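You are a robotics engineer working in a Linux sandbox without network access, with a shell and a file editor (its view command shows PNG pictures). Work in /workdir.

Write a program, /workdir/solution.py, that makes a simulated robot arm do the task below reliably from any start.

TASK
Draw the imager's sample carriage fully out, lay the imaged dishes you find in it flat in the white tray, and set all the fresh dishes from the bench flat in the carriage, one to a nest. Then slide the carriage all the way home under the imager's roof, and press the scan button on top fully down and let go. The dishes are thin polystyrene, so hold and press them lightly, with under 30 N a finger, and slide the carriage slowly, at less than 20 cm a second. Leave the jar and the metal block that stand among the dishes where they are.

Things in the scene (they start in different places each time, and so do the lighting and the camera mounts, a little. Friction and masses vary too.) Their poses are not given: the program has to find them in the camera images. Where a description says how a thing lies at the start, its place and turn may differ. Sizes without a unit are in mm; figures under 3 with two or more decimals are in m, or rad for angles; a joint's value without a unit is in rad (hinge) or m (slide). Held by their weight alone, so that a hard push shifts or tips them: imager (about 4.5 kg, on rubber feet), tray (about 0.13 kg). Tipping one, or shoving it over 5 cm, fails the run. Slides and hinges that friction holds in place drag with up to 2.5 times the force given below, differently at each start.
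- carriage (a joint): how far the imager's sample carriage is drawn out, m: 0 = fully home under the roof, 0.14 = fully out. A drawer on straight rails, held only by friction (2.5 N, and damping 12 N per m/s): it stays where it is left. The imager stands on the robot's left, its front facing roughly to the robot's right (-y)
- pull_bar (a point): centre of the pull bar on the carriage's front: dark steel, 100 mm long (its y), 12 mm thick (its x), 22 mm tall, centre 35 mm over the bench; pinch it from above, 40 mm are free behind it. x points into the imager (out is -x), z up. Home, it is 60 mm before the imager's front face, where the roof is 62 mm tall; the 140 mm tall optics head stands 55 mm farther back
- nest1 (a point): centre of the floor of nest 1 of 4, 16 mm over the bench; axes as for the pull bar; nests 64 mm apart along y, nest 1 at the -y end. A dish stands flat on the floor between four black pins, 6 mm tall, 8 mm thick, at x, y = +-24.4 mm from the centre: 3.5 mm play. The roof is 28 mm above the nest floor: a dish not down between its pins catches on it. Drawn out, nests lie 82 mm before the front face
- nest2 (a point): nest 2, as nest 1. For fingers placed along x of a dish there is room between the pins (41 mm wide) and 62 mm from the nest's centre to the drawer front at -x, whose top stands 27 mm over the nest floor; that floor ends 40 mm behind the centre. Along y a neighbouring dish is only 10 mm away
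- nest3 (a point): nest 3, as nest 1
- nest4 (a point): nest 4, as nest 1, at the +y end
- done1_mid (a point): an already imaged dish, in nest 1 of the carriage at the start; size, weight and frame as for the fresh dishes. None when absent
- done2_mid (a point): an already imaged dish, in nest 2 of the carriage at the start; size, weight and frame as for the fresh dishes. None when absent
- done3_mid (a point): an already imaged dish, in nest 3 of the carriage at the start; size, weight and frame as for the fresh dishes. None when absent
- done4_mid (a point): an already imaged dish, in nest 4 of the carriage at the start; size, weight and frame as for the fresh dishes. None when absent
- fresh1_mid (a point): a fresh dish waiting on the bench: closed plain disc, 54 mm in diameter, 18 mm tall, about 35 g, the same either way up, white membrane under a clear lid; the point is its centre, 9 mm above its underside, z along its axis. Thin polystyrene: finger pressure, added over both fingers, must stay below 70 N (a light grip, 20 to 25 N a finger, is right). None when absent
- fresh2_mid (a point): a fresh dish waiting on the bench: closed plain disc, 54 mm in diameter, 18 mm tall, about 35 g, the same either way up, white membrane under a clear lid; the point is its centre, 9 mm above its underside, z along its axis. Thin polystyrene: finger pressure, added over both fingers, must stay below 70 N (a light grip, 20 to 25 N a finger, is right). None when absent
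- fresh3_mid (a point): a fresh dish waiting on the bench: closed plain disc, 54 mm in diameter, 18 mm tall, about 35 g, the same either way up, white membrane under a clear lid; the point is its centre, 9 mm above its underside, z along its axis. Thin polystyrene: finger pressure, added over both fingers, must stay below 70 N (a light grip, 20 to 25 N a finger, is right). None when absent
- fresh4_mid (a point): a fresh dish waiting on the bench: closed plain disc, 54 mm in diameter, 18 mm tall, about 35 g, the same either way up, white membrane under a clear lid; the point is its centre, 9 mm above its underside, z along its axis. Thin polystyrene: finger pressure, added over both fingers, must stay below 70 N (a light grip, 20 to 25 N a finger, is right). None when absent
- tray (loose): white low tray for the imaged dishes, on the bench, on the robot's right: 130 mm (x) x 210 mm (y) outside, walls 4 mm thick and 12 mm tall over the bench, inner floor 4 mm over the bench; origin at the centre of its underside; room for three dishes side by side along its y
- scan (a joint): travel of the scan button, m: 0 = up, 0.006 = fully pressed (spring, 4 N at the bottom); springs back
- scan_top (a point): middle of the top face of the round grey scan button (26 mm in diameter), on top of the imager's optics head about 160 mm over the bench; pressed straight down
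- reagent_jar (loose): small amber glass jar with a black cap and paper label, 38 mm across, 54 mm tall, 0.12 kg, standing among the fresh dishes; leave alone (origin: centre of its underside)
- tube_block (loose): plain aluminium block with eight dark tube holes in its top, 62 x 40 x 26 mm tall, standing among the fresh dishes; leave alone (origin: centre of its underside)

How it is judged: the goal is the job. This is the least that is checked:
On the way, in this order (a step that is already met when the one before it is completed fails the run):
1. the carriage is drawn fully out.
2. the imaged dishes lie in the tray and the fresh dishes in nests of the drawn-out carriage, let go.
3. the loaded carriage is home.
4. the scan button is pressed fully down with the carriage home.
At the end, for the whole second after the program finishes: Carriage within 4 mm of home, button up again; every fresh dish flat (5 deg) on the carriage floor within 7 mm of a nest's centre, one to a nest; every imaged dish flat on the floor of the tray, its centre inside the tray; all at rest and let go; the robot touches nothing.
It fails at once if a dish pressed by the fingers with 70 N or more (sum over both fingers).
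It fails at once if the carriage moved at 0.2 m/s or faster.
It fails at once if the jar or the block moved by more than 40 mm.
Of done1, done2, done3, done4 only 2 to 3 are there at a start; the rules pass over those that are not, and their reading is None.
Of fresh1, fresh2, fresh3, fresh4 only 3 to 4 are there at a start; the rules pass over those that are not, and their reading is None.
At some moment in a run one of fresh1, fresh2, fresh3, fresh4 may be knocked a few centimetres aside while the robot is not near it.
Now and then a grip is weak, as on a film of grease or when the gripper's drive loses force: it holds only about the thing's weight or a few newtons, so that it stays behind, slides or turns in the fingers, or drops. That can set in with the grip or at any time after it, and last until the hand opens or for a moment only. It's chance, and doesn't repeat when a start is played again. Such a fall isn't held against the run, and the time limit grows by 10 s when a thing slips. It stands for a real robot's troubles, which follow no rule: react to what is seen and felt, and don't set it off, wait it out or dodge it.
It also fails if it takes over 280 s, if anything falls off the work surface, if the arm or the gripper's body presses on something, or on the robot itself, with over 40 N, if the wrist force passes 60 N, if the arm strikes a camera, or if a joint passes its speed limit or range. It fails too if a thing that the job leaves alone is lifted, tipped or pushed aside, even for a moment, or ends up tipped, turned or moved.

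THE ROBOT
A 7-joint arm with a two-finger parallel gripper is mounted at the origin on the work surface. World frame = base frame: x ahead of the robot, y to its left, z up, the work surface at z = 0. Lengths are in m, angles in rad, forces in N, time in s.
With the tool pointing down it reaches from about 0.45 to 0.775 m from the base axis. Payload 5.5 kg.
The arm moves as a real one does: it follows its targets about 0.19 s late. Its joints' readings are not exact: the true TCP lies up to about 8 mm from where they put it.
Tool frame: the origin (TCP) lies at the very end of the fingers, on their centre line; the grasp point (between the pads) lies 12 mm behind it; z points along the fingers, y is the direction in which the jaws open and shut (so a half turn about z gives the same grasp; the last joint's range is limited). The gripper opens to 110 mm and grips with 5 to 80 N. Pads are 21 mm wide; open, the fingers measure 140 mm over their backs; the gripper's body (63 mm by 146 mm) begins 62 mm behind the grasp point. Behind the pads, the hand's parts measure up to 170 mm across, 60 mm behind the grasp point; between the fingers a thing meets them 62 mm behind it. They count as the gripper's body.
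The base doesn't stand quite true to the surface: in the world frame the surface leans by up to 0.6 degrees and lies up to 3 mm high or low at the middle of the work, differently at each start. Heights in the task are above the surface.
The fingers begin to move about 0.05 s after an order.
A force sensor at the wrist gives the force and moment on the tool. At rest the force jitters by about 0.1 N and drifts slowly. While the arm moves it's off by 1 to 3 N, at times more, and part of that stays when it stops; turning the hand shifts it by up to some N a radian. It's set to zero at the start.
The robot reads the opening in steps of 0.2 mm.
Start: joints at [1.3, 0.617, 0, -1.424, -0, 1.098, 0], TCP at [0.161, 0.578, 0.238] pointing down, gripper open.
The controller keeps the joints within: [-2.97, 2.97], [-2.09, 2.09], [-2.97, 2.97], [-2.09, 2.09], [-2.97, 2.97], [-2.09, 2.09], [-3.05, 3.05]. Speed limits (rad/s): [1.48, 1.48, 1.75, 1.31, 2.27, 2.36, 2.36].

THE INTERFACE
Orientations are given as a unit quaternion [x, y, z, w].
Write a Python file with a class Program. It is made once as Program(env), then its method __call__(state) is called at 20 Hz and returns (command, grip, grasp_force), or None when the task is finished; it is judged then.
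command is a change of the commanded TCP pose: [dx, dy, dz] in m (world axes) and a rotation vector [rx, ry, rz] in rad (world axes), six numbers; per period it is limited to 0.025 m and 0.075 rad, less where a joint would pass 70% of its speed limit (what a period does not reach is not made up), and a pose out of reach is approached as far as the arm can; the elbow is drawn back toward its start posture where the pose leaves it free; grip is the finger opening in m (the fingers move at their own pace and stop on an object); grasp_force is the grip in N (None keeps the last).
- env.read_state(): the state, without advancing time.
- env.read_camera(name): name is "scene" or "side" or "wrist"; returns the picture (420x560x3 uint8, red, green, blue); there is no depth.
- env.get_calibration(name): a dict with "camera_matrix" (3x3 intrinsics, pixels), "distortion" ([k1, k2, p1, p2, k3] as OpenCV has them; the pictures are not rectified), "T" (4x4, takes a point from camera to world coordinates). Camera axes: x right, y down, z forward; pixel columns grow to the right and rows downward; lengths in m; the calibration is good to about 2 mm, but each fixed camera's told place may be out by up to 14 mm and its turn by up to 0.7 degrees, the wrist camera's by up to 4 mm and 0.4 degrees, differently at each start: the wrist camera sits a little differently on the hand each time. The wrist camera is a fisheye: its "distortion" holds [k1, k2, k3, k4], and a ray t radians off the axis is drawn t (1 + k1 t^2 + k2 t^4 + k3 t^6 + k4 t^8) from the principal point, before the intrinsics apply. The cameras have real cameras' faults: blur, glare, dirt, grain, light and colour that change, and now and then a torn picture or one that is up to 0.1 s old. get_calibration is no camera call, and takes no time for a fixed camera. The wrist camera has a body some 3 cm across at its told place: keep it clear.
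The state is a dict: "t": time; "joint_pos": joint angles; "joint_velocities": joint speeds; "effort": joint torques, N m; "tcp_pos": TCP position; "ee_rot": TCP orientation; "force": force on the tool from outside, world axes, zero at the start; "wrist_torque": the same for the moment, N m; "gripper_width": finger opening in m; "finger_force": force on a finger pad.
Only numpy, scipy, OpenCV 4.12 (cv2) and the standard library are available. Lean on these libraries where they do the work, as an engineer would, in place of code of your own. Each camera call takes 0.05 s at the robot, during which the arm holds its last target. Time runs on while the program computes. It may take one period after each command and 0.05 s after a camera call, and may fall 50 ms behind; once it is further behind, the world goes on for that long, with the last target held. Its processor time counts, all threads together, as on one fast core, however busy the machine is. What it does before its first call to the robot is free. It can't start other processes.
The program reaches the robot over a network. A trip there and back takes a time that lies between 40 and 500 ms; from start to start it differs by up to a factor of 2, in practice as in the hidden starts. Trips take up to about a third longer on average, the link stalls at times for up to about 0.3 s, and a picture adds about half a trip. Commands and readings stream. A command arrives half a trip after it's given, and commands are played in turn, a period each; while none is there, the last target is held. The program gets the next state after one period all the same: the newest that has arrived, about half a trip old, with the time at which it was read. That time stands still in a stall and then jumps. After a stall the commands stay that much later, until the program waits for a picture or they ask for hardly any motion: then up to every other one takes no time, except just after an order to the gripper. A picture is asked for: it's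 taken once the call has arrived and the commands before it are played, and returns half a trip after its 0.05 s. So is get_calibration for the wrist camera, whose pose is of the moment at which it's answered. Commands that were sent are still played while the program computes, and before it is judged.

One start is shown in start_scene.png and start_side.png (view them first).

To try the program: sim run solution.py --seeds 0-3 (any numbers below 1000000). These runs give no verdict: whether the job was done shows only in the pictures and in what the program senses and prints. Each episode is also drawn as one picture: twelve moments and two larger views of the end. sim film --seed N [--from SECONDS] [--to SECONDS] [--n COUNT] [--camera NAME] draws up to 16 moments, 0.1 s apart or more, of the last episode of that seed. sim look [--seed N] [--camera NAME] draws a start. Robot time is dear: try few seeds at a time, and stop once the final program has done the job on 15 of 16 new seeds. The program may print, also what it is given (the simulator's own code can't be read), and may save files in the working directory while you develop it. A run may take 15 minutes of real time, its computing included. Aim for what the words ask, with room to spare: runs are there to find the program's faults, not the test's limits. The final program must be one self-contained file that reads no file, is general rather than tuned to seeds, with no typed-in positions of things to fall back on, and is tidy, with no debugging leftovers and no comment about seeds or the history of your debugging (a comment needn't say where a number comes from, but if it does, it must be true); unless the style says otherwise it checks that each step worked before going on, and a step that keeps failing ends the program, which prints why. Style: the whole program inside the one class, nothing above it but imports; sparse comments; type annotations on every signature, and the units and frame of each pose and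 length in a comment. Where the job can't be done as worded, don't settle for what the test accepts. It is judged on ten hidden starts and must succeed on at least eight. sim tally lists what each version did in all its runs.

View /workdir/start_scene.png

View /workdir/start_side.png

```bash
cd /workdir; ls -la; sim --help; sim run --help; sim look --help; sim film --help; nproc; python3 -V
```

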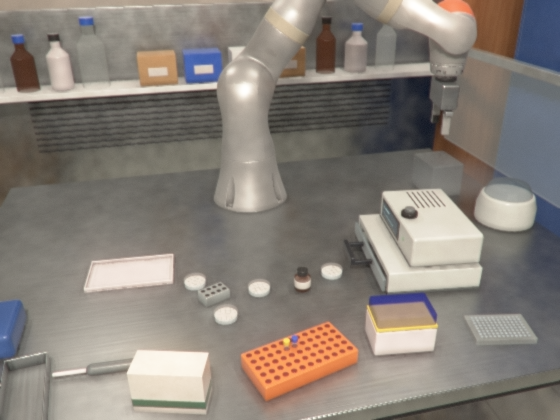

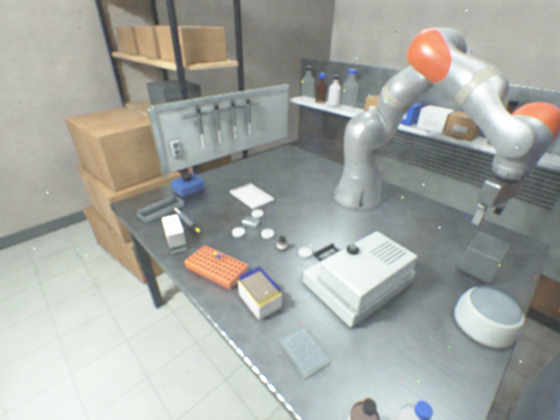

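```text
total 584
drwxr-xr-x  3 agent agent   4096 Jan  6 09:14 .
drwxr-xr-x 23 root  root    4096 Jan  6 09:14 ..
drwxr-xr-x  2 agent agent   4096 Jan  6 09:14 pics
-rw-r--r--  1 agent agent 284094 Jan  1  1970 start_scene.png
-rw-r--r--  1 agent agent 296614 Jan  1  1970 start_side.png
usage: sim [-h] {run,look,film,tally} ...

positional arguments:
  {run,look,film,tally}

options:
  -h, --help            show this help message and exit
usage: sim run [-h] [--seeds SEEDS] [--film] program

positional arguments:
  program

options:
  -h, --help     show this help message and exit
  --seeds SEEDS
  --film
usage: sim look [-h] [--seed SEED] [--camera CAMERA]

options:
  -h, --help       show this help message and exit
  --seed SEED
  --camera CAMERA
usage: sim film [-h] [--seed SEED] [--from START] [--to STOP] [--n N]
                [--camera CAMERA]

options:
  -h, --help       show this help message and exit
  --seed SEED
  --from START
  --to STOP
  --n N
  --camera CAMERA
4
Python 3.13.15
```

```bash
cd /workdir; ls pics; for s in 0 1 2 3; do sim look --seed $s; done; sim look --seed 0 --camera wrist; ls pics; sim tally; python3 -c "import cv2,scipy,numpy;print(cv2.__version__,scipy.__version__,numpy.__version__)"; pip list 2>/dev/null
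```

```text
picture: /workdir/pics/look_1.png
picture: /workdir/pics/look_2.png
picture: /workdir/pics/look_3.png
picture: /workdir/pics/look_4.png
picture: /workdir/pics/look_5.png
look_1.png
look_2.png
look_3.png
look_4.png
look_5.png
no runs yet
4.12.0 1.16.1 2.3.5
```

View /workdir/pics/look_1.png

View /workdir/pics/look_2.png

View /workdir/pics/look_3.png

View /workdir/pics/look_4.png

View /workdir/pics/look_5.png

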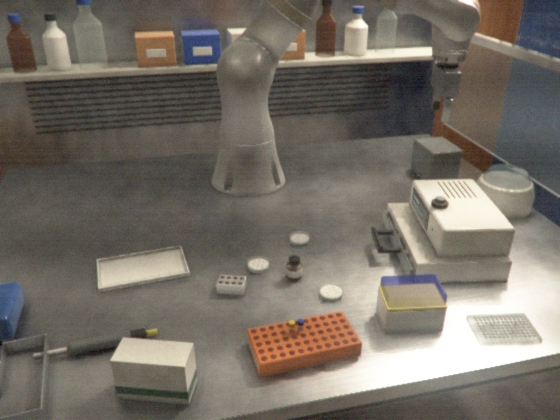

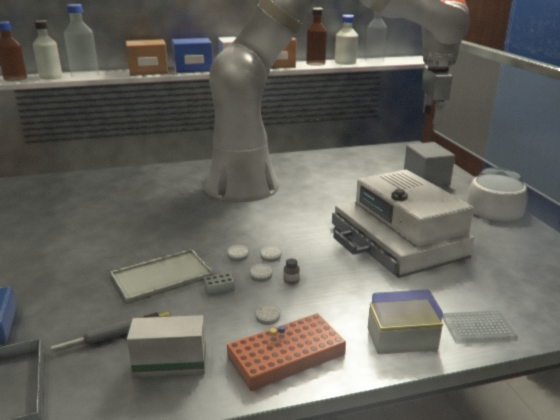

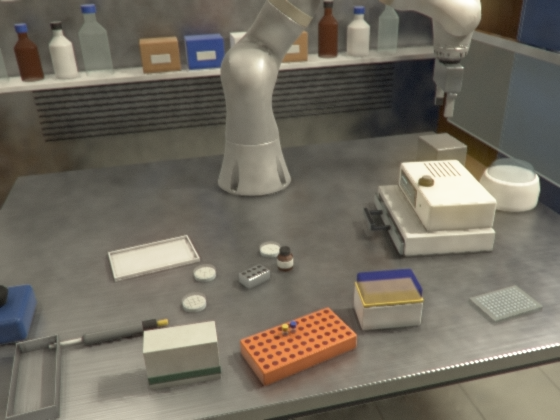

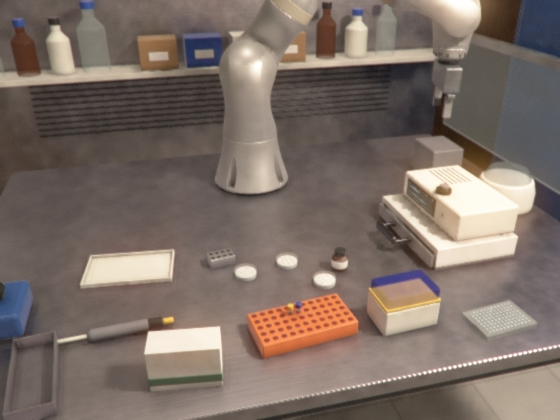

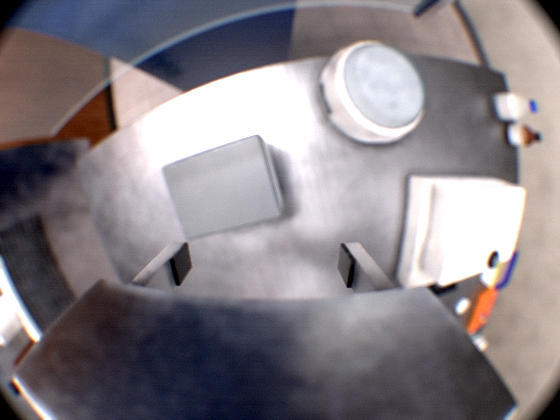

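```bash
mkdir -p /workdir/dev/data; cd /workdir; cat > dev/explore1.py <<'EOF'
import numpy as np, cv2, pickle, time, os
from scipy.spatial.transform import Rotation as R
np.set_printoptions(precision=4, suppress=True, linewidth=150)
class Program:
    def __init__(self, env):
        self.env=env; self.g=self.run(); self.s=None; self.grip=0.11; self.shots=[]; self.log=[]
    def __call__(self, s):
        self.s=s
        try: c=next(self.g)
        except StopIteration: return None
        self.log.append((dict(s),self.p.copy(),self.r.as_quat()))
        return c,self.grip,20.
    def move(self,p,r,v=0.25,w=0.8):
        p=np.array(p,float); p0=self.p.copy(); r0=self.r; rv=(r*r0.inv()).as_rotvec()
        n=int(np.ceil(max(np.linalg.norm(p-p0)/v,np.linalg.norm(rv)/w,0.2)*1.5*20))
        for i in range(1,n+1):
            u=i/n; u=u*u*(3-2*u)
            pn=p0+(p-p0)*u; rn=R.from_rotvec(rv*u)*r0
            c=np.r_[pn-self.p,(rn*self.r.inv()).as_rotvec()]; self.p=pn; self.r=rn
            yield c
    def wait(self,t):
        for i in range(int(t*20)): yield np.zeros(6)
    def shot(self,name):
        t0=self.env.read_state()['t']
        im=self.env.read_camera(name); t1=self.env.read_state()['t']; c=self.env.get_calibration(name); s=self.env.read_state()
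        print(name,t0,t1,s['t'],s['tcp_pos'],self.p,s['joint_pos'],s['force'])
        self.shots.append(dict(name=name,im=im,cal=c,s=s))
        return c
    def run(self):
        s=self.s; print(s)
        self.p=np.array(s['tcp_pos']); self.r=R.from_quat(s['ee_rot'])
        print(self.r.as_matrix())
        for n in('scene','side','wrist'): c=self.shot(n); print(c)
        E=np.eye(4);E[:3,:3]=self.r.as_matrix();E[:3,3]=self.p
        print(np.linalg.inv(E)@c['T'])
        yaw0=np.arctan2(*self.r.as_matrix()[[1,0],0]); print('yaw',yaw0)
        down=lambda a: R.from_euler('z',a)*R.from_euler('x',np.pi)
        for p,dy in [((0.40,0.42,0.27),-0.5),((0.55,0.2,0.25),-1.3),((0.55,0.0,0.22),-1.3),((0.55,-0.25,0.22),-1.3),((0.55,0.0,0.12),-1.3),((0.55,0.1,0.22),0.27)]:
            yield from self.move(p,down(yaw0+dy)); yield from self.wait(1.0)
            self.shot('wrist'); self.shot('scene')
        pickle.dump((self.shots,self.log),open('dev/data/e1_%d.pkl'%len(os.listdir('dev/data')),'wb'))
EOF
time sim run dev/explore1.py --seeds 0; ls dev/data pics
```

```text
seed 0: ran (20.44 s)
  peaks (forces smoothed over 0.04 s; joint_speed as a share of its limit): {'wrist_N': 1.37, 'joint_speed': 0.28}
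  printed:
    {'t': 0.0, 'joint_pos': array([ 1.3   ,  0.6173,  0.    , -1.4244, -0.    ,  1.0983,  0.    ]), 'joint_velocities': array([-0.0032, -0.0014, -0.0026,  0.0001,  0.0014,  0.0052,  0.0007]), 'effort': array([ -0.1258, -60.4985,  -0.4756,  24.5557,  -0.6312,   0.0374,   0.0169]), 'tcp_pos': array([0.1605, 0.5782, 0.2375]), 'ee_rot': array([-0.6052,  0.7961,  0.0005,  0.0006]), 'force': array([0., 0., 0.]), 'wrist_torque': array([-0.0025, -0.0016, -0.0037]), 'finger_force': 0.0, 'gripper_width': 0.110589}
    [[-0.2675 -0.9636  0.0004]
     [-0.9636  0.2675  0.0016]
     [-0.0016  0.     -1.    ]]
    scene 0.0 0.1 0.1 [0.1605 0.5782 0.2375] [0.1605 0.5782 0.2375] [ 1.3     0.6173 -0.     -1.4244  0.      1.0983  0.    ] [-0.0011 -0.0879  0.0363]
    {'camera_matrix': array([[532.7   ,   0.    , 286.0333],
           [  0.    , 532.7   , 223.9667],
           [  0.    ,   0.    ,   1.    ]]), 'distortion': array([-0.0193,  0.    ,  0.    ,  0.    ,  0.    ]), 'T': array([[ 0.2434,  0.4633, -0.8522,  1.5972],
           [ 0.9698, -0.1029,  0.221 , -0.2773],
           [ 0.0147, -0.8802, -0.4743,  0.736 ],
           [ 0.    ,  0.    ,  0.    ,  1.    ]])}
    side 0.1 0.225 0.225 [0.1605 0.5782 0.2375] [0.1605 0.5782 0.2375] [ 1.3     0.6173 -0.     -1.4244 -0.      1.0983 -0.    ] [ 0.1335  0.0211 -0.0805]
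    {'camera_matrix': array([[290.75,   0.  , 284.  ],
           [  0.  , 290.75, 210.75],
           [  0.  ,   0.  ,   1.  ]]), 'distortion': array([-0.0238,  0.    ,  0.    ,  0.    ,  0.    ]), 'T': array([[-0.7111,  0.37  , -0.5978,  1.1953],
           [ 0.7025,  0.4076, -0.5834,  0.6547],
           [ 0.0278, -0.8349, -0.5497,  0.743 ],
           [ 0.    ,  0.    ,  0.    ,  1.    ]])}
    wrist 0.225 0.3583 0.4083 [0.1605 0.5782 0.2375] [0.1605 0.5782 0.2375] [ 1.3     0.6173 -0.     -1.4244 -0.      1.0983 -0.    ] [-0.1483 -0.0878  0.0482]
    {'camera_matrix': array([[216.2475,   0.    , 277.68  ],
           [  0.    , 216.3385, 211.677 ],
           [  0.    ,   0.    ,   1.    ]]), 'distortion': array([-0.0218,  0.0016, -0.0009, -0.0003]), 'T': array([[ 0.9635, -0.258 , -0.0722,  0.1901],
           [-0.2679, -0.9266, -0.2639,  0.6417],
           [ 0.0012,  0.2736, -0.9619,  0.3755],
           [ 0.    ,  0.    ,  0.    ,  1.    ]])}
    [[ 0.0004  0.9614  0.2751 -0.0694]
     [-1.      0.0007 -0.001  -0.0115]
     [-0.0012 -0.2751  0.9614 -0.1379]
     [ 0.      0.      0.      1.    ]]
    yaw -1.8416008486329865
    wrist 3.1583 3.2917 3.3417 [0.4  0.42 0.27] [0.4  0.42 0.27] [ 0.8716  0.5425 -0.0903 -1.4591  0.0512  1.1423 -0.0271] [ 0.437  -0.1638 -0.1661]
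    scene 3.3417 3.4667 3.4667 [0.4  0.42 0.27] [0.4  0.42 0.27] [ 0.8704  0.5424 -0.0886 -1.4591  0.0502  1.1423 -0.0264] [ 0.3377 -0.0464 -0.2602]
    wrist 6.1167 6.25 6.3 [0.55 0.2  0.25] [0.55 0.2  0.25] [ 0.4538  0.5775 -0.155  -1.4628  0.0943  1.1086  0.2815] [ 0.6682 -0.8139 -0.1136]
    scene 6.3 6.425 6.425 [0.55 0.2  0.25] [0.55 0.2  0.25] [ 0.4519  0.5773 -0.1522 -1.4628  0.0926  1.1084  0.2828] [ 0.6827 -0.8124 -0.2864]
    wrist 8.675 8.8083 8.8667 [ 0.55 -0.    0.22] [0.55 0.   0.22] [ 0.0679  0.5374 -0.0935 -1.6104  0.0569  0.9965 -0.0434] [ 0.7087 -0.7218 -0.017 ]
    scene 8.8667 8.9917 8.9917 [ 0.55 -0.    0.22] [0.55 0.   0.22] [ 0.0667  0.5373 -0.0919 -1.6104  0.056   0.9965 -0.0427] [ 0.7267 -0.6856  0.1114]
    wrist 11.4917 11.6667 11.7167 [ 0.55 -0.25  0.22] [ 0.55 -0.25  0.22] [-0.3868  0.6475 -0.0608 -1.4238  0.0417  1.0716 -0.4553] [ 0.582  -0.6844 -0.2079]
    scene 11.7167 11.8417 11.8417 [ 0.55 -0.25  0.22] [ 0.55 -0.25  0.22] [-0.3877  0.6474 -0.0595 -1.4238  0.0409  1.0715 -0.4547] [ 0.6066 -0.8179 -0.1863]
    wrist 14.4917 14.625 14.675 [ 0.55 -0.    0.12] [0.55 0.   0.12] [ 0.0062  0.6856 -0.0086 -1.6662  0.0077  0.7898 -0.0059] [ 0.639  -0.7389 -0.0091]
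    scene 14.675 14.8 14.8 [ 0.55 -0.    0.12] [0.55 0.   0.12] [ 0.0061  0.6856 -0.0085 -1.6662  0.0075  0.7898 -0.0057] [ 0.5803 -0.8254 -0.006 ]
    wrist 18.75 18.9417 18.9917 [0.55 0.1  0.22] [0.55 0.1  0.22] [ 0.0572  0.5594  0.1719 -1.5807 -0.1074  1.0108 -1.3096] [-0.2813 -0.1155 -0.0907]
    scene 18.9917 19.1167 19.1167 [0.55 0.1  0.22] [0.55 0.1  0.22] [ 0.0593  0.5592  0.1688 -1.5806 -0.1054  1.0106 -1.311 ] [-0.1695  0.0193  0.0202]
seed 0 drawn, picture: /workdir/pics/film_1_0.png
1 run
dev/data:
e1_0.pkl

pics:
film_1_0.png
look_1.png
look_2.png
look_3.png
look_4.png
look_5.png

real	0m21.208s
user	0m0.032s
sys	0m0.004s
```

```bash
cd /workdir; cat > dev/show.py <<'EOF'
import pickle,sys,cv2,numpy as np
def sheet(ims,fn,cols=2,scale=1.0):
    ims=[cv2.resize(i,None,fx=scale,fy=scale,interpolation=cv2.INTER_CUBIC) for i in ims]
    h=max(i.shape[0] for i in ims);w=max(i.shape[1] for i in ims)
    ims=[cv2.copyMakeBorder(i if i.ndim==3 else cv2.cvtColor(i,cv2.COLOR_GRAY2RGB),0,h-i.shape[0]+2,0,w-i.shape[1]+2,0) for i in ims]
    while len(ims)%cols: ims.append(np.zeros_like(ims[0]))
    cv2.imwrite(fn,np.vstack([np.hstack(ims[i:i+cols]) for i in range(0,len(ims),cols)])[...,::-1])
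EOF
python3 -c "
import sys;sys.path.insert(0,'dev')
from show import *
sh,log=pickle.load(open('dev/data/e1_0.pkl','rb'))
sheet([s['im'] for s in sh if s['name']=='wrist'][1:],'dev/a.png',2,1.5)
from scipy.spatial.transform import Rotation as R
np.set_printoptions(precision=4,suppress=True)
for s in sh:
  if s['name']=='wrist':
    E=np.eye(4);E[:3,:3]=R.from_quat(s['s']['ee_rot']).as_matrix();E[:3,3]=s['s']['tcp_pos'];print((np.linalg.inv(E)@s['cal']['T'])[:3].ravel())
for s,p,q in log[:70:2]: print(round(s['t'],3),s['tcp_pos'],p,s['force'])
"
```

View /workdir/dev/a.png

```text
[ 0.0004  0.9614  0.2751 -0.0694 -1.      0.0007 -0.001  -0.0116 -0.0012
 -0.2751  0.9614 -0.1379]
[ 0.0004  0.9614  0.2751 -0.0694 -1.      0.0007 -0.001  -0.0115 -0.0012
 -0.2751  0.9614 -0.1379]
[ 0.0004  0.9614  0.2751 -0.0694 -1.      0.0007 -0.001  -0.0115 -0.0012
 -0.2751  0.9614 -0.1379]
[ 0.0004  0.9614  0.2751 -0.0694 -1.      0.0007 -0.001  -0.0116 -0.0012
 -0.2751  0.9614 -0.1379]
[ 0.0004  0.9614  0.2751 -0.0694 -1.      0.0007 -0.001  -0.0115 -0.0012
 -0.2751  0.9614 -0.1379]
[ 0.0004  0.9614  0.2751 -0.0694 -1.      0.0007 -0.001  -0.0115 -0.0012
 -0.2751  0.9614 -0.1379]
[ 0.0004  0.9614  0.2751 -0.0694 -1.      0.0007 -0.001  -0.0115 -0.0012
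 -0.2751  0.9614 -0.1379]
0.0 [0.1605 0.5782 0.2375] [0.1611 0.5778 0.2376] [0. 0. 0.]
0.508 [0.1605 0.5782 0.2375] [0.1655 0.5749 0.2382] [-0.0399  0.0326 -0.0721]
0.608 [0.1609 0.5779 0.2376] [0.1738 0.5694 0.2393] [-0.5032  0.3954  0.0621]
0.708 [0.163  0.5765 0.2378] [0.1854 0.5617 0.2409] [-1.1866  0.358  -0.0651]
0.808 [0.1682 0.5731 0.2385] [0.1999 0.5522 0.2429] [-1.2927  0.3738 -0.2153]
0.908 [0.1768 0.5675 0.2397] [0.2166 0.5411 0.2451] [-0.9083  0.2614 -0.5744]
1.008 [0.1886 0.5598 0.2413] [0.2351 0.5289 0.2476] [-0.3723  0.7024 -0.4262]
1.108 [0.2031 0.5503 0.2433] [0.2548 0.5159 0.2503] [-0.4032  0.6904 -0.3207]
1.208 [0.2199 0.5394 0.2456] [0.2751 0.5025 0.2531] [ 0.1268  0.9194 -0.4194]
1.308 [0.2383 0.5273 0.248 ] [0.2956 0.4889 0.2558] [-1.1959  0.6035 -0.4245]
1.408 [0.2579 0.5146 0.2507] [0.3157 0.4757 0.2586] [-0.1066  0.86   -0.411 ]
1.508 [0.278  0.5013 0.2534] [0.3348 0.463  0.2612] [ 0.6404  0.278  -0.3888]
1.608 [0.2981 0.488  0.2561] [0.3525 0.4514 0.2636] [0.3045 0.7754 0.4497]
1.708 [0.3178 0.475  0.2588] [0.3682 0.441  0.2657] [ 0.8743  0.1194 -0.183 ]
1.808 [0.3365 0.4626 0.2613] [0.3813 0.4324 0.2675] [ 0.3917  0.1173 -0.4644]
1.908 [0.3536 0.4512 0.2637] [0.3913 0.4257 0.2688] [ 1.0235 -0.6141  0.0377]
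2.008 [0.3687 0.4411 0.2657] [0.3977 0.4215 0.2697] [ 1.1502 -0.7223  0.1163]
2.108 [0.3812 0.4328 0.2674] [0.4  0.42 0.27] [ 1.0117 -0.385   0.0297]
2.208 [0.3905 0.4265 0.2687] [0.4  0.42 0.27] [ 0.3052 -0.6224  0.0806]
2.308 [0.3961 0.4226 0.2695] [0.4  0.42 0.27] [ 1.1213 -0.3012  0.3622]
2.408 [0.3986 0.4209 0.2698] [0.4  0.42 0.27] [ 0.8014 -0.3347 -0.2825]
2.508 [0.3995 0.4203 0.2699] [0.4  0.42 0.27] [ 0.3052 -0.3155 -0.3039]
2.608 [0.3998 0.4201 0.27  ] [0.4  0.42 0.27] [ 0.5684 -0.1881 -0.1639]
2.708 [0.3999 0.42   0.27  ] [0.4  0.42 0.27] [ 0.4077 -0.163  -0.1079]
2.808 [0.4  0.42 0.27] [0.4  0.42 0.27] [ 0.4435 -0.0876 -0.1269]
2.908 [0.4  0.42 0.27] [0.4  0.42 0.27] [ 0.4383 -0.3087 -0.1066]
3.008 [0.4  0.42 0.27] [0.4  0.42 0.27] [ 0.4883 -0.1517 -0.0306]
3.108 [0.4  0.42 0.27] [0.4  0.42 0.27] [ 0.5103  0.0405 -0.111 ]
3.517 [0.4  0.42 0.27] [0.4016 0.4177 0.2698] [ 0.3449 -0.1634 -0.1811]
3.617 [0.4001 0.4199 0.27  ] [0.4061 0.4111 0.2692] [ 0.2026  0.0696 -0.2028]
3.717 [0.4008 0.4188 0.2699] [0.4131 0.4008 0.2683] [-0.2293  0.581  -0.2084]
3.817 [0.4035 0.4149 0.2695] [0.4222 0.3875 0.267 ] [ 0.3919  0.7038 -0.0251]
3.917 [0.4086 0.4075 0.2688] [0.433  0.3716 0.2656] [-0.0412  0.7957 -0.5663]
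4.017 [0.416  0.3968 0.2679] [0.4451 0.3539 0.264 ] [-0.3699  1.1922  0.2739]
4.117 [0.4253 0.3833 0.2666] [0.4581 0.3348 0.2623] [ 0.4314 -0.259   0.079 ]
```

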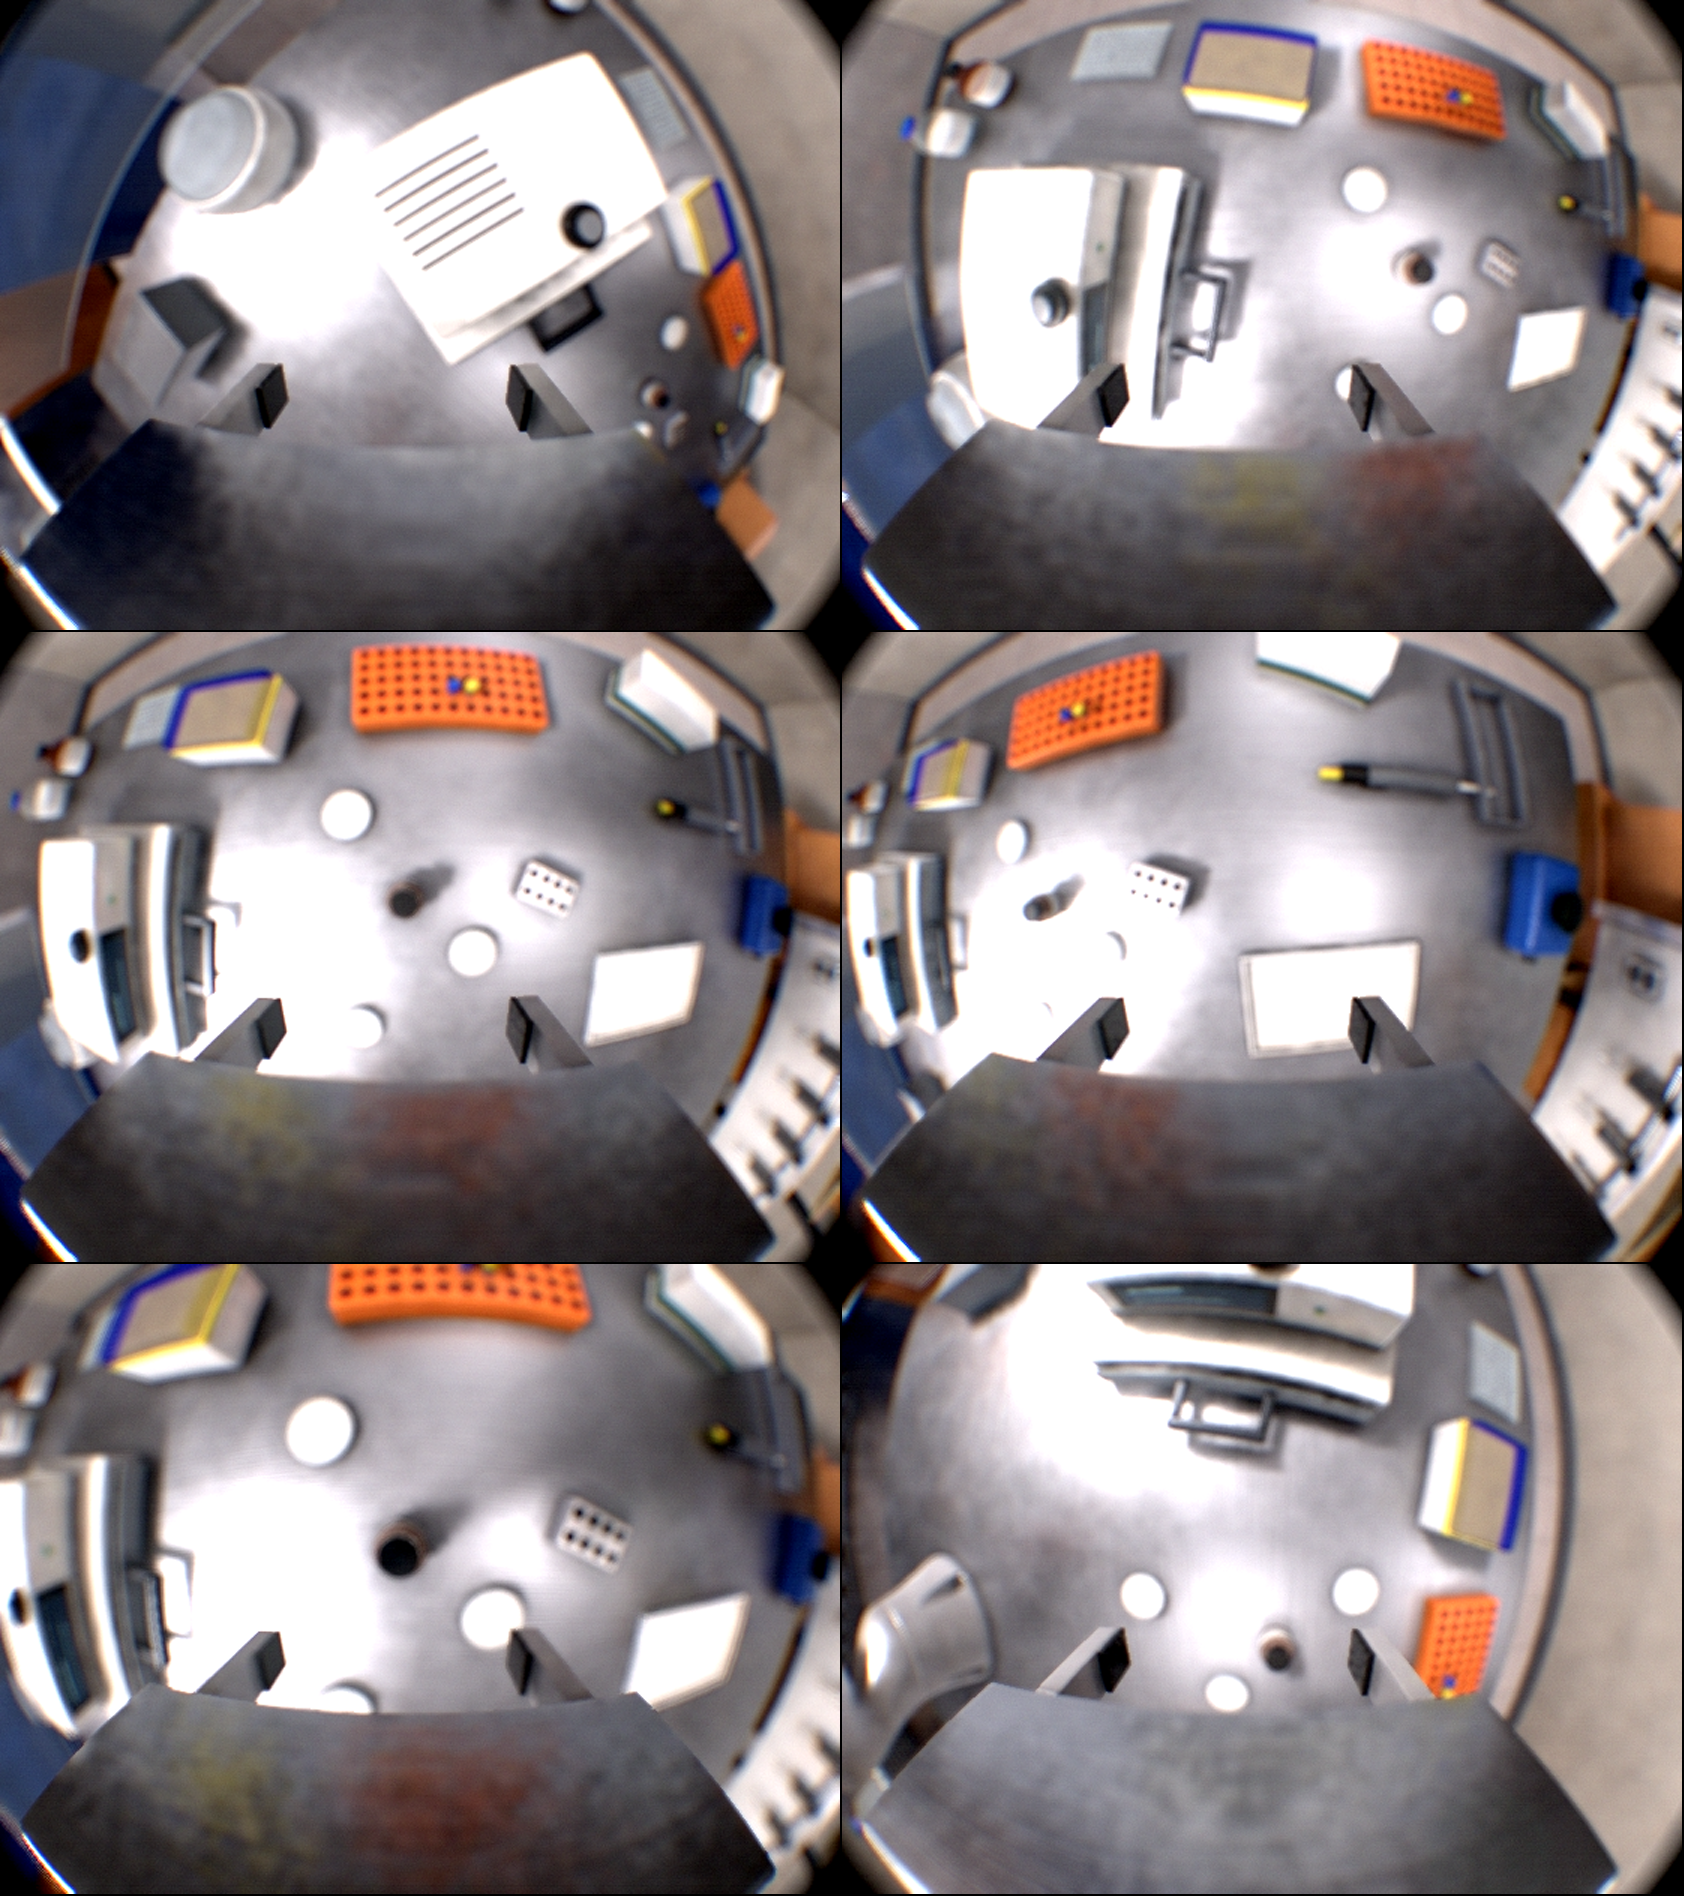

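```bash
cd /workdir; cat >> dev/show.py <<'EOF'
from scipy.spatial.transform import Rotation as R
np.set_printoptions(precision=4,suppress=True,linewidth=160)
def proj(cal,P):
    T=cal['T'];K=cal['camera_matrix'];d=cal['distortion']
    Q=(np.asarray(P,float)-T[:3,3])@T[:3,:3]
    if len(d)==4:
        r=np.hypot(Q[...,0],Q[...,1])+1e-12;t=np.arctan2(r,Q[...,2]);t2=t*t
        s=t*(1+t2*(d[0]+t2*(d[1]+t2*(d[2]+t2*d[3]))))/r
        xy=Q[...,:2]*s[...,None]
    else:
        xy=Q[...,:2]/Q[...,2:];r2=(xy**2).sum(-1,keepdims=True);xy=xy*(1+d[0]*r2+d[1]*r2*r2)
    return xy*[K[0,0],K[1,1]]+K[:2,2]
def ortho(sh,c,z,half=(0.2,0.2),res=0.001,yaw=0):
    u=np.arange(-half[0],half[0],res);v=np.arange(half[1],-half[1],-res)
    U,V=np.meshgrid(u,v);ca,sa=np.cos(yaw),np.sin(yaw)
    P=np.stack([c[0]+ca*U-sa*V,c[1]+sa*U+ca*V,np.full_like(U,z)],-1)
    uv=proj(sh['cal'],P).astype(np.float32)
    return cv2.remap(sh['im'],uv[...,0],uv[...,1],cv2.INTER_CUBIC)
def grid(im,half,res,step=0.05):
    im=im.copy()
    for a in np.arange(-0.5,0.5,step):
        for b in np.arange(-0.5,0.5,step):
            cv2.drawMarker(im,(int(round((a+half[0])/res)),int(round((half[1]-b)/res))),(255,0,0) if abs(a)+abs(b)>1e-6 else (0,255,0),cv2.MARKER_CROSS,5,1)
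    return im
EOF
python3 -c "
import sys;sys.path.insert(0,'dev')
from show import *
sh,log=pickle.load(open('dev/data/e1_0.pkl','rb'))
w=[s for s in sh if s['name']=='wrist']
h=(0.22,0.22);r=0.0008
ims=[grid(ortho(s,(0.58,0.3),z,h,r),h,r) for z in (0.046,0.155) for s in (w[1],w[2],w[6])]
sheet(ims,'dev/a.png',3,1)
sheet([sh[0]['im'][150:330,340:540],sh[1]['im'][190:370,260:460]],'dev/b.png',2,4)
"
```

View /workdir/dev/a.png

View /workdir/dev/b.png

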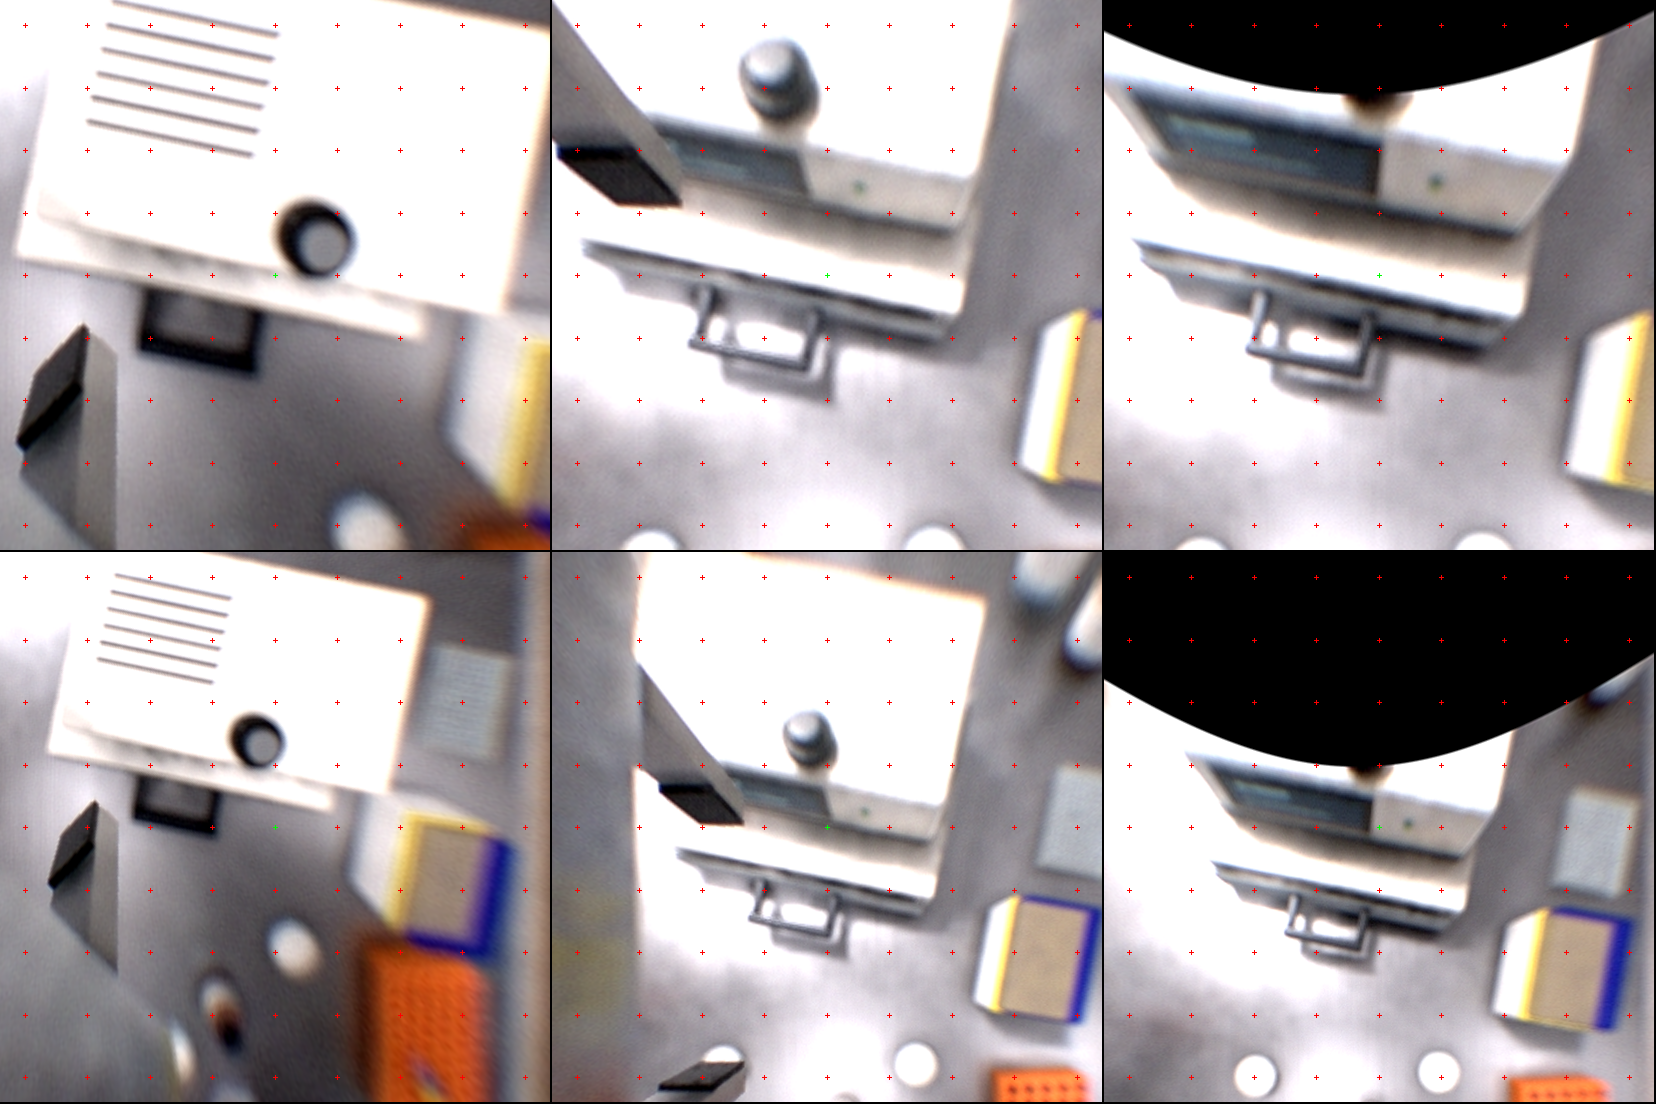

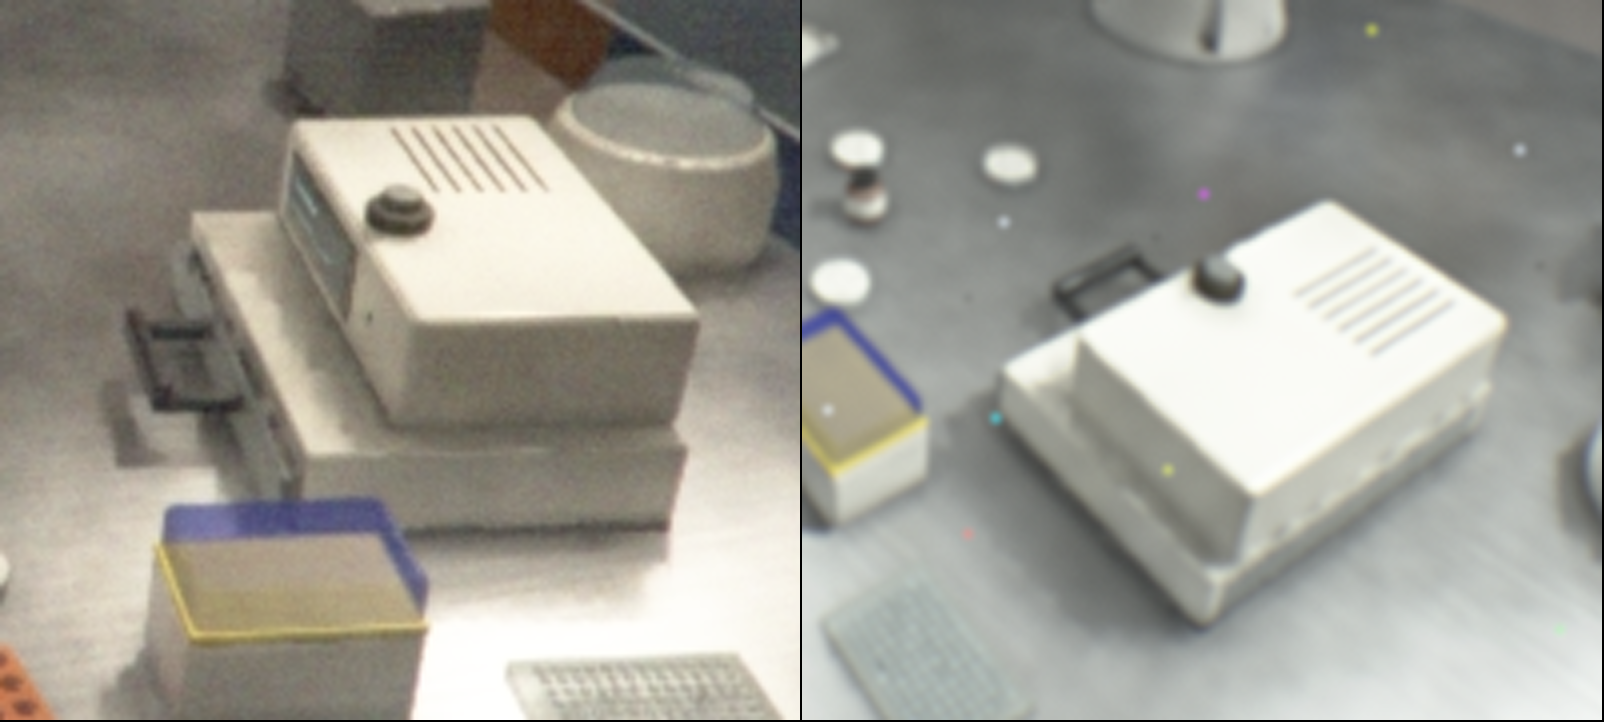

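```bash
cd /workdir; python3 - <<'EOF'
s=open('dev/explore1.py').read()
head=s[:s.index('    def run(self):')]
head=head.replace("        print(name,t0,t1,s['t'],s['tcp_pos'],self.p,s['joint_pos'],s['force'])\n","        self.lat=t1-t0\n")
open('dev/base.txt','w').write(head)
open('dev/explore2.py','w').write(head+'''    def run(self):
        s=self.s
        self.p=np.array(s['tcp_pos']); self.r=R.from_quat(s['ee_rot'])
        for n in('scene','side','wrist'): c=self.shot(n)
        down=lambda a: R.from_euler('z',a+np.pi)*R.from_euler('x',np.pi)
        for p,dy in [((0.47,0.33,0.26),0.3),((0.50,0.18,0.22),0),((0.50,0.0,0.20),0),((0.50,-0.2,0.20),0)]:
            yield from self.move(p,down(dy),0.35,1.0); yield from self.wait(0.6)
            self.shot('wrist')
        print('lat',self.lat)
        self.shot('scene');self.shot('side')
        pickle.dump((self.shots,self.log),open('dev/data/e2_%d.pkl'%(1+len([f for f in os.listdir('dev/data') if f.startswith('e2')])),'wb'))
''')
open('dev/explore3.py','w').write(head+'''    def run(self):
        s=self.s
        self.p=np.array(s['tcp_pos']); self.r=R.from_quat(s['ee_rot'])
        down=lambda a: R.from_euler('z',a+np.pi)*R.from_euler('x',np.pi)
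        a=np.radians(-11.5); ex=np.array([-np.sin(a),np.cos(a),0]); ey=np.array([-ex[1],ex[0],0]); Z=np.array([0,0,1.])
        bar=np.array([0.520,0.236,0.0]); r=down(a)
        yield from self.move((0.45,0.3,0.26),r,0.35,1.0)
        self.grip=0.045
        for h in (0.16,0.10,0.06):
            yield from self.move(bar+Z*h,r); yield from self.wait(0.6); self.shot('wrist')
        yield from self.move(bar+Z*0.026,r,0.05); yield from self.wait(0.6); self.shot('wrist')
        self.grip=0.0
        for i in range(20):
            yield np.zeros(6); print('g',round(self.s['t'],2),self.s['gripper_width'],self.s['finger_force'],self.s['force'])
        self.shot('wrist')
        f0=self.s['force'].copy()
        for i in range(200):
            v=0.002 if i<60 else 0.0005
            self.p=self.p-ex*v; yield np.r_[-ex*v,0,0,0]
            f=self.s['force']-f0
            if i%4==0 or i>80: print('p',i,round((self.s['tcp_pos']-bar)@ex,4),round((self.p-bar)@ex,4),np.array([f@ex,f@ey,f[2]]),self.s['gripper_width'],self.s['finger_force'])
            if f@ex>12: break
        for i in range(10):
            yield np.zeros(6); f=self.s['force']-f0; print('s',i,round((self.s['tcp_pos']-bar)@ex,4),round((self.p-bar)@ex,4),np.array([f@ex,f@ey,f[2]]),self.s['gripper_width'],self.s['finger_force'])
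        self.grip=0.045; yield from self.wait(0.6)
        b=self.p.copy(); b[2]=0
        yield from self.move(b+Z*0.1,r)
        self.grip=0.074
        n=b+ex*0.118
        for p in (n+Z*0.18-ex*0.03,n+Z*0.10,n+Z*0.06,n+Z*0.06+ey*0.096,n+Z*0.06-ey*0.096):
            yield from self.move(p,r); yield from self.wait(0.6); self.shot('wrist')
        self.shot('scene');self.shot('side')
        print(n)
        pickle.dump((self.shots,self.log),open('dev/data/e3_0.pkl','wb'))
''')
EOF
sim run dev/explore3.py --seeds 0; for s in 1 2 3 4 5 6; do sim run dev/explore2.py --seeds $s; done; ls dev/data
```

```text
seed 0: ran (25.16 s)
  peaks (forces smoothed over 0.04 s; joint_speed as a share of its limit): {'wrist_N': 18.81, 'joint_speed': 0.5}
  printed:
    g 8.13 0.044969 0.0 [ 1.0756 -0.8891 -0.2933]
    g 8.18 0.044969 0.0 [ 1.0109 -0.9346 -0.1118]
    g 8.23 0.035898 0.0 [ 1.0582 -0.825   0.0009]
    g 8.28 0.019107 0.0 [ 0.8975 -0.8832 -0.1299]
    g 8.33 0.011966000000000001 19.991357624530792 [ 0.9759 -0.999  -0.0968]
    g 8.38 0.011966000000000001 19.991523921489716 [ 0.7804 -0.4296 -0.1445]
    g 8.43 0.011966000000000001 19.99137371778488 [ 0.7849 -0.6084 -0.0807]
    g 8.48 0.011966000000000001 19.99131739139557 [ 0.864  -0.5403 -0.1191]
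    g 8.53 0.011966000000000001 19.991431832313538 [ 0.8109 -0.4413 -0.1083]
    g 8.58 0.011966000000000001 19.991534650325775 [ 0.8375 -0.3883 -0.1815]
    g 8.63 0.011966000000000001 19.99150961637497 [ 0.8636 -0.5405 -0.324 ]
    g 8.68 0.011966000000000001 19.991497099399567 [ 0.7872 -0.5062 -0.2827]
    g 8.73 0.011966000000000001 19.991467595100403 [ 0.9483 -0.5334 -0.1654]
    g 8.78 0.011966000000000001 19.991500675678253 [ 0.8784 -0.4386 -0.2514]
    g 8.83 0.011966000000000001 19.99147742986679 [ 0.8152 -0.5737 -0.2721]
    g 8.88 0.011966000000000001 19.99163657426834 [ 0.816  -0.565  -0.3735]
    g 8.93 0.011966000000000001 19.991562366485596 [ 0.7161 -0.5491 -0.3369]
    g 8.98 0.011966000000000001 19.991588294506073 [ 0.7584 -0.5911 -0.148 ]
    g 9.03 0.011966000000000001 19.991533756256104 [ 0.9111 -0.5408 -0.1787]
    g 9.08 0.011966000000000001 19.991612434387207 [ 0.7571 -0.4991 -0.342 ]
    p 0 0.0 -0.002 [-0.0267 -0.0858 -0.0339] 0.011966000000000001 19.9917009472847
    p 4 -0.0003 -0.01 [ 4.8995 -0.3992 -2.4735] 0.011966000000000001 19.992127418518066
    p 8 -0.0077 -0.018 [ 4.3268  0.1587 -4.8709] 0.011966000000000001 19.993783235549927
    p 12 -0.0152 -0.026 [ 4.5836 -0.2019 -6.1113] 0.011966000000000001 19.99535769224167
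    p 16 -0.0232 -0.034 [ 4.5597 -1.0627 -8.0032] 0.011966000000000001 19.997060894966125
    p 20 -0.0312 -0.042 [ 4.1365 -0.9706 -9.3945] 0.011966000000000001 19.99864161014557
    p 24 -0.0392 -0.05 [  4.4078  -1.317  -11.0915] 0.011966000000000001 20.000042617321014
    p 28 -0.0472 -0.058 [  4.3092  -1.6987 -11.9862] 0.011966000000000001 20.001211166381836
    p 32 -0.0552 -0.066 [  4.4329  -2.3208 -14.3375] 0.011966000000000001 20.002281367778778
    p 36 -0.0633 -0.074 [  4.0509  -1.4461 -14.8188] 0.011966000000000001 20.002728402614594
    p 40 -0.0713 -0.082 [  4.1604  -1.4772 -14.6768] 0.011966000000000001 20.00090003013611
    p 44 -0.0793 -0.09 [  4.3938  -1.5279 -14.5823] 0.011966000000000001 19.9992173910141
    p 48 -0.0873 -0.098 [  4.2482  -1.5606 -14.1154] 0.011966000000000001 19.99779224395752
    p 52 -0.0953 -0.106 [  4.5115  -1.8309 -13.9134] 0.011966000000000001 19.99654233455658
    p 56 -0.1033 -0.114 [  4.4607  -1.4871 -13.9231] 0.011966000000000001 19.995519518852234
    p 60 -0.1113 -0.1205 [  4.6849  -1.261  -14.0259] 0.011966000000000001 19.99452441930771
    p 64 -0.1183 -0.1225 [  4.1619  -1.6241 -14.0253] 0.011966000000000001 19.99359369277954
    p 68 -0.1215 -0.1245 [  4.103   -1.6269 -13.8909] 0.011966000000000001 19.993838667869568
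    p 72 -0.1237 -0.1265 [  3.9109  -1.7468 -13.7041] 0.011966000000000001 19.993897676467896
    p 76 -0.1257 -0.1285 [  4.2107  -1.7848 -13.5082] 0.011966000000000001 19.994022846221924
    p 80 -0.1277 -0.1305 [  3.8124  -1.9504 -13.6342] 0.011966000000000001 19.994161427021027
    p 81 -0.1282 -0.131 [  4.1291  -1.7226 -13.5859] 0.011966000000000001 19.99421775341034
    p 82 -0.1287 -0.1315 [  4.2684  -1.6784 -13.5062] 0.011966000000000001 19.994181096553802
    p 83 -0.1292 -0.132 [  4.2481  -1.5405 -13.5015] 0.011966000000000001 19.994193613529205
    p 84 -0.1297 -0.1325 [  4.405   -1.587  -13.4135] 0.011966000000000001 19.994148910045624
    p 85 -0.1302 -0.133 [  4.1802  -1.5677 -13.5967] 0.011966000000000001 19.994181990623474
    p 86 -0.1307 -0.1335 [  4.1549  -1.8061 -13.6585] 0.011966000000000001 19.994133710861206
    p 87 -0.1312 -0.134 [  4.0929  -1.9694 -13.6497] 0.011966000000000001 19.994122087955475
    p 88 -0.1317 -0.1345 [  4.1451  -1.7646 -13.6667] 0.011966000000000001 19.99400496482849
    p 89 -0.1322 -0.135 [  4.1206  -1.8648 -13.364 ] 0.011966000000000001 19.99405950307846
    p 90 -0.1327 -0.1355 [  3.9996  -1.9287 -13.5461] 0.011966000000000001 19.993964731693268
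    p 91 -0.1332 -0.136 [  4.1348  -1.6452 -13.294 ] 0.011966000000000001 19.993956685066223
    p 92 -0.1337 -0.1365 [  4.0127  -1.5579 -13.4653] 0.011966000000000001 19.99388873577118
    p 93 -0.1342 -0.137 [  4.0823  -1.4405 -13.2293] 0.011966000000000001 19.99382793903351
    p 94 -0.1347 -0.1375 [  4.1899  -1.6746 -13.3476] 0.011966000000000001 19.99383419752121
    p 95 -0.1352 -0.138 [  4.3464  -1.6874 -13.3663] 0.011966000000000001 19.993833303451538
    p 96 -0.1357 -0.1385 [  4.0334  -1.8832 -13.3905] 0.011966000000000001 19.993864595890045
    p 97 -0.1362 -0.139 [  4.3182  -1.6956 -13.2691] 0.011966000000000001 19.993799328804016
    p 98 -0.1367 -0.1395 [  4.0579  -1.7651 -13.4332] 0.011966000000000001 19.993793070316315
    p 99 -0.1372 -0.14 [  3.872   -1.5627 -13.434 ] 0.011966000000000001 19.993728697299957
    p 100 -0.1377 -0.1405 [  4.1567  -1.6008 -13.341 ] 0.011966000000000001 19.99365895986557
    p 101 -0.1382 -0.141 [  4.1358  -1.629  -13.4257] 0.011966000000000001 19.993596374988556
    p 102 -0.1387 -0.1415 [  4.1783  -1.8583 -13.31  ] 0.011966000000000001 19.99361962080002
    p 103 -0.1392 -0.142 [  4.002   -1.8696 -13.3263] 0.011966000000000001 19.993581175804138
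    p 104 -0.1397 -0.1425 [  4.168   -1.6736 -13.3011] 0.011966000000000001 19.99360978603363
    p 105 -0.1402 -0.143 [  3.9034  -1.7495 -13.2705] 0.011966000000000001 19.993507862091064
    p 106 -0.1406 -0.1435 [ 10.9724  -1.0984 -14.0054] 0.011966000000000001 19.99415695667267
    p 107 -0.1407 -0.144 [ 12.2752  -0.6715 -14.0283] 0.011966000000000001 19.996706396341324
    s 0 -0.1411 -0.144 [ 11.4809  -0.4464 -14.0784] 0.011966000000000001 19.99806985259056
    s 1 -0.1417 -0.144 [ 11.5388  -0.4972 -14.0398] 0.011966000000000001 19.99821648001671
    s 2 -0.1422 -0.144 [ 11.2783  -0.3157 -14.0707] 0.011966000000000001 19.997859746217728
    s 3 -0.1426 -0.144 [ 11.0202  -0.2783 -14.3025] 0.011966000000000001 19.997344315052032
    s 4 -0.1429 -0.144 [ 10.9604  -0.5454 -14.2632] 0.011966000000000001 19.996834248304367
    s 5 -0.1431 -0.144 [ 11.2013  -0.3503 -14.0112] 0.011966000000000001 19.996741712093353
    s 6 -0.1432 -0.144 [ 11.2545  -0.2384 -14.2524] 0.011966000000000001 19.99681994318962
    s 7 -0.1432 -0.144 [ 11.4192  -0.2971 -13.9874] 0.011966000000000001 19.996879398822784
    s 8 -0.1433 -0.144 [ 11.3828  -0.3934 -14.2012] 0.011966000000000001 19.996952265501022
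    s 9 -0.1433 -0.144 [ 11.4246  -0.2465 -14.0957] 0.011966000000000001 19.997034072875977
    [0.5148 0.2105 0.    ]
seed 0 drawn, picture: /workdir/pics/film_2_0.png
1 run
seed 1: ran (9.76 s)
  peaks (forces smoothed over 0.04 s; joint_speed as a share of its limit): {'wrist_N': 2.63, 'joint_speed': 0.4}
  printed:
    lat 0.16670000000000051
seed 1 drawn, picture: /workdir/pics/film_3_1.png
1 run
seed 2: ran (9.51 s)
  peaks (forces smoothed over 0.04 s; joint_speed as a share of its limit): {'wrist_N': 2.62, 'joint_speed': 0.4}
  printed:
    lat 0.15000000000000036
seed 2 drawn, picture: /workdir/pics/film_4_2.png
1 run
seed 3: ran (9.37 s)
  peaks (forces smoothed over 0.04 s; joint_speed as a share of its limit): {'wrist_N': 2.62, 'joint_speed': 0.4}
  printed:
    lat 0.19169999999999998
seed 3 drawn, picture: /workdir/pics/film_5_3.png
1 run
seed 4: ran (9.72 s)
  peaks (forces smoothed over 0.04 s; joint_speed as a share of its limit): {'wrist_N': 2.57, 'joint_speed': 0.4}
  printed:
    lat 0.15830000000000055
seed 4 drawn, picture: /workdir/pics/film_6_4.png
1 run
seed 5: ran (9.83 s)
  peaks (forces smoothed over 0.04 s; joint_speed as a share of its limit): {'wrist_N': 3.43, 'joint_speed': 0.4}
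  printed:
    lat 0.17499999999999982
seed 5 drawn, picture: /workdir/pics/film_7_5.png
1 run
seed 6: ran (9.72 s)
  peaks (forces smoothed over 0.04 s; joint_speed as a share of its limit): {'wrist_N': 3.0, 'joint_speed': 0.4}
  printed:
    lat 0.15840000000000032
seed 6 drawn, picture: /workdir/pics/film_8_6.png
1 run
e1_0.pkl
e2_1.pkl
e2_2.pkl
e2_3.pkl
e2_4.pkl
e2_5.pkl
e2_6.pkl
e3_0.pkl
```

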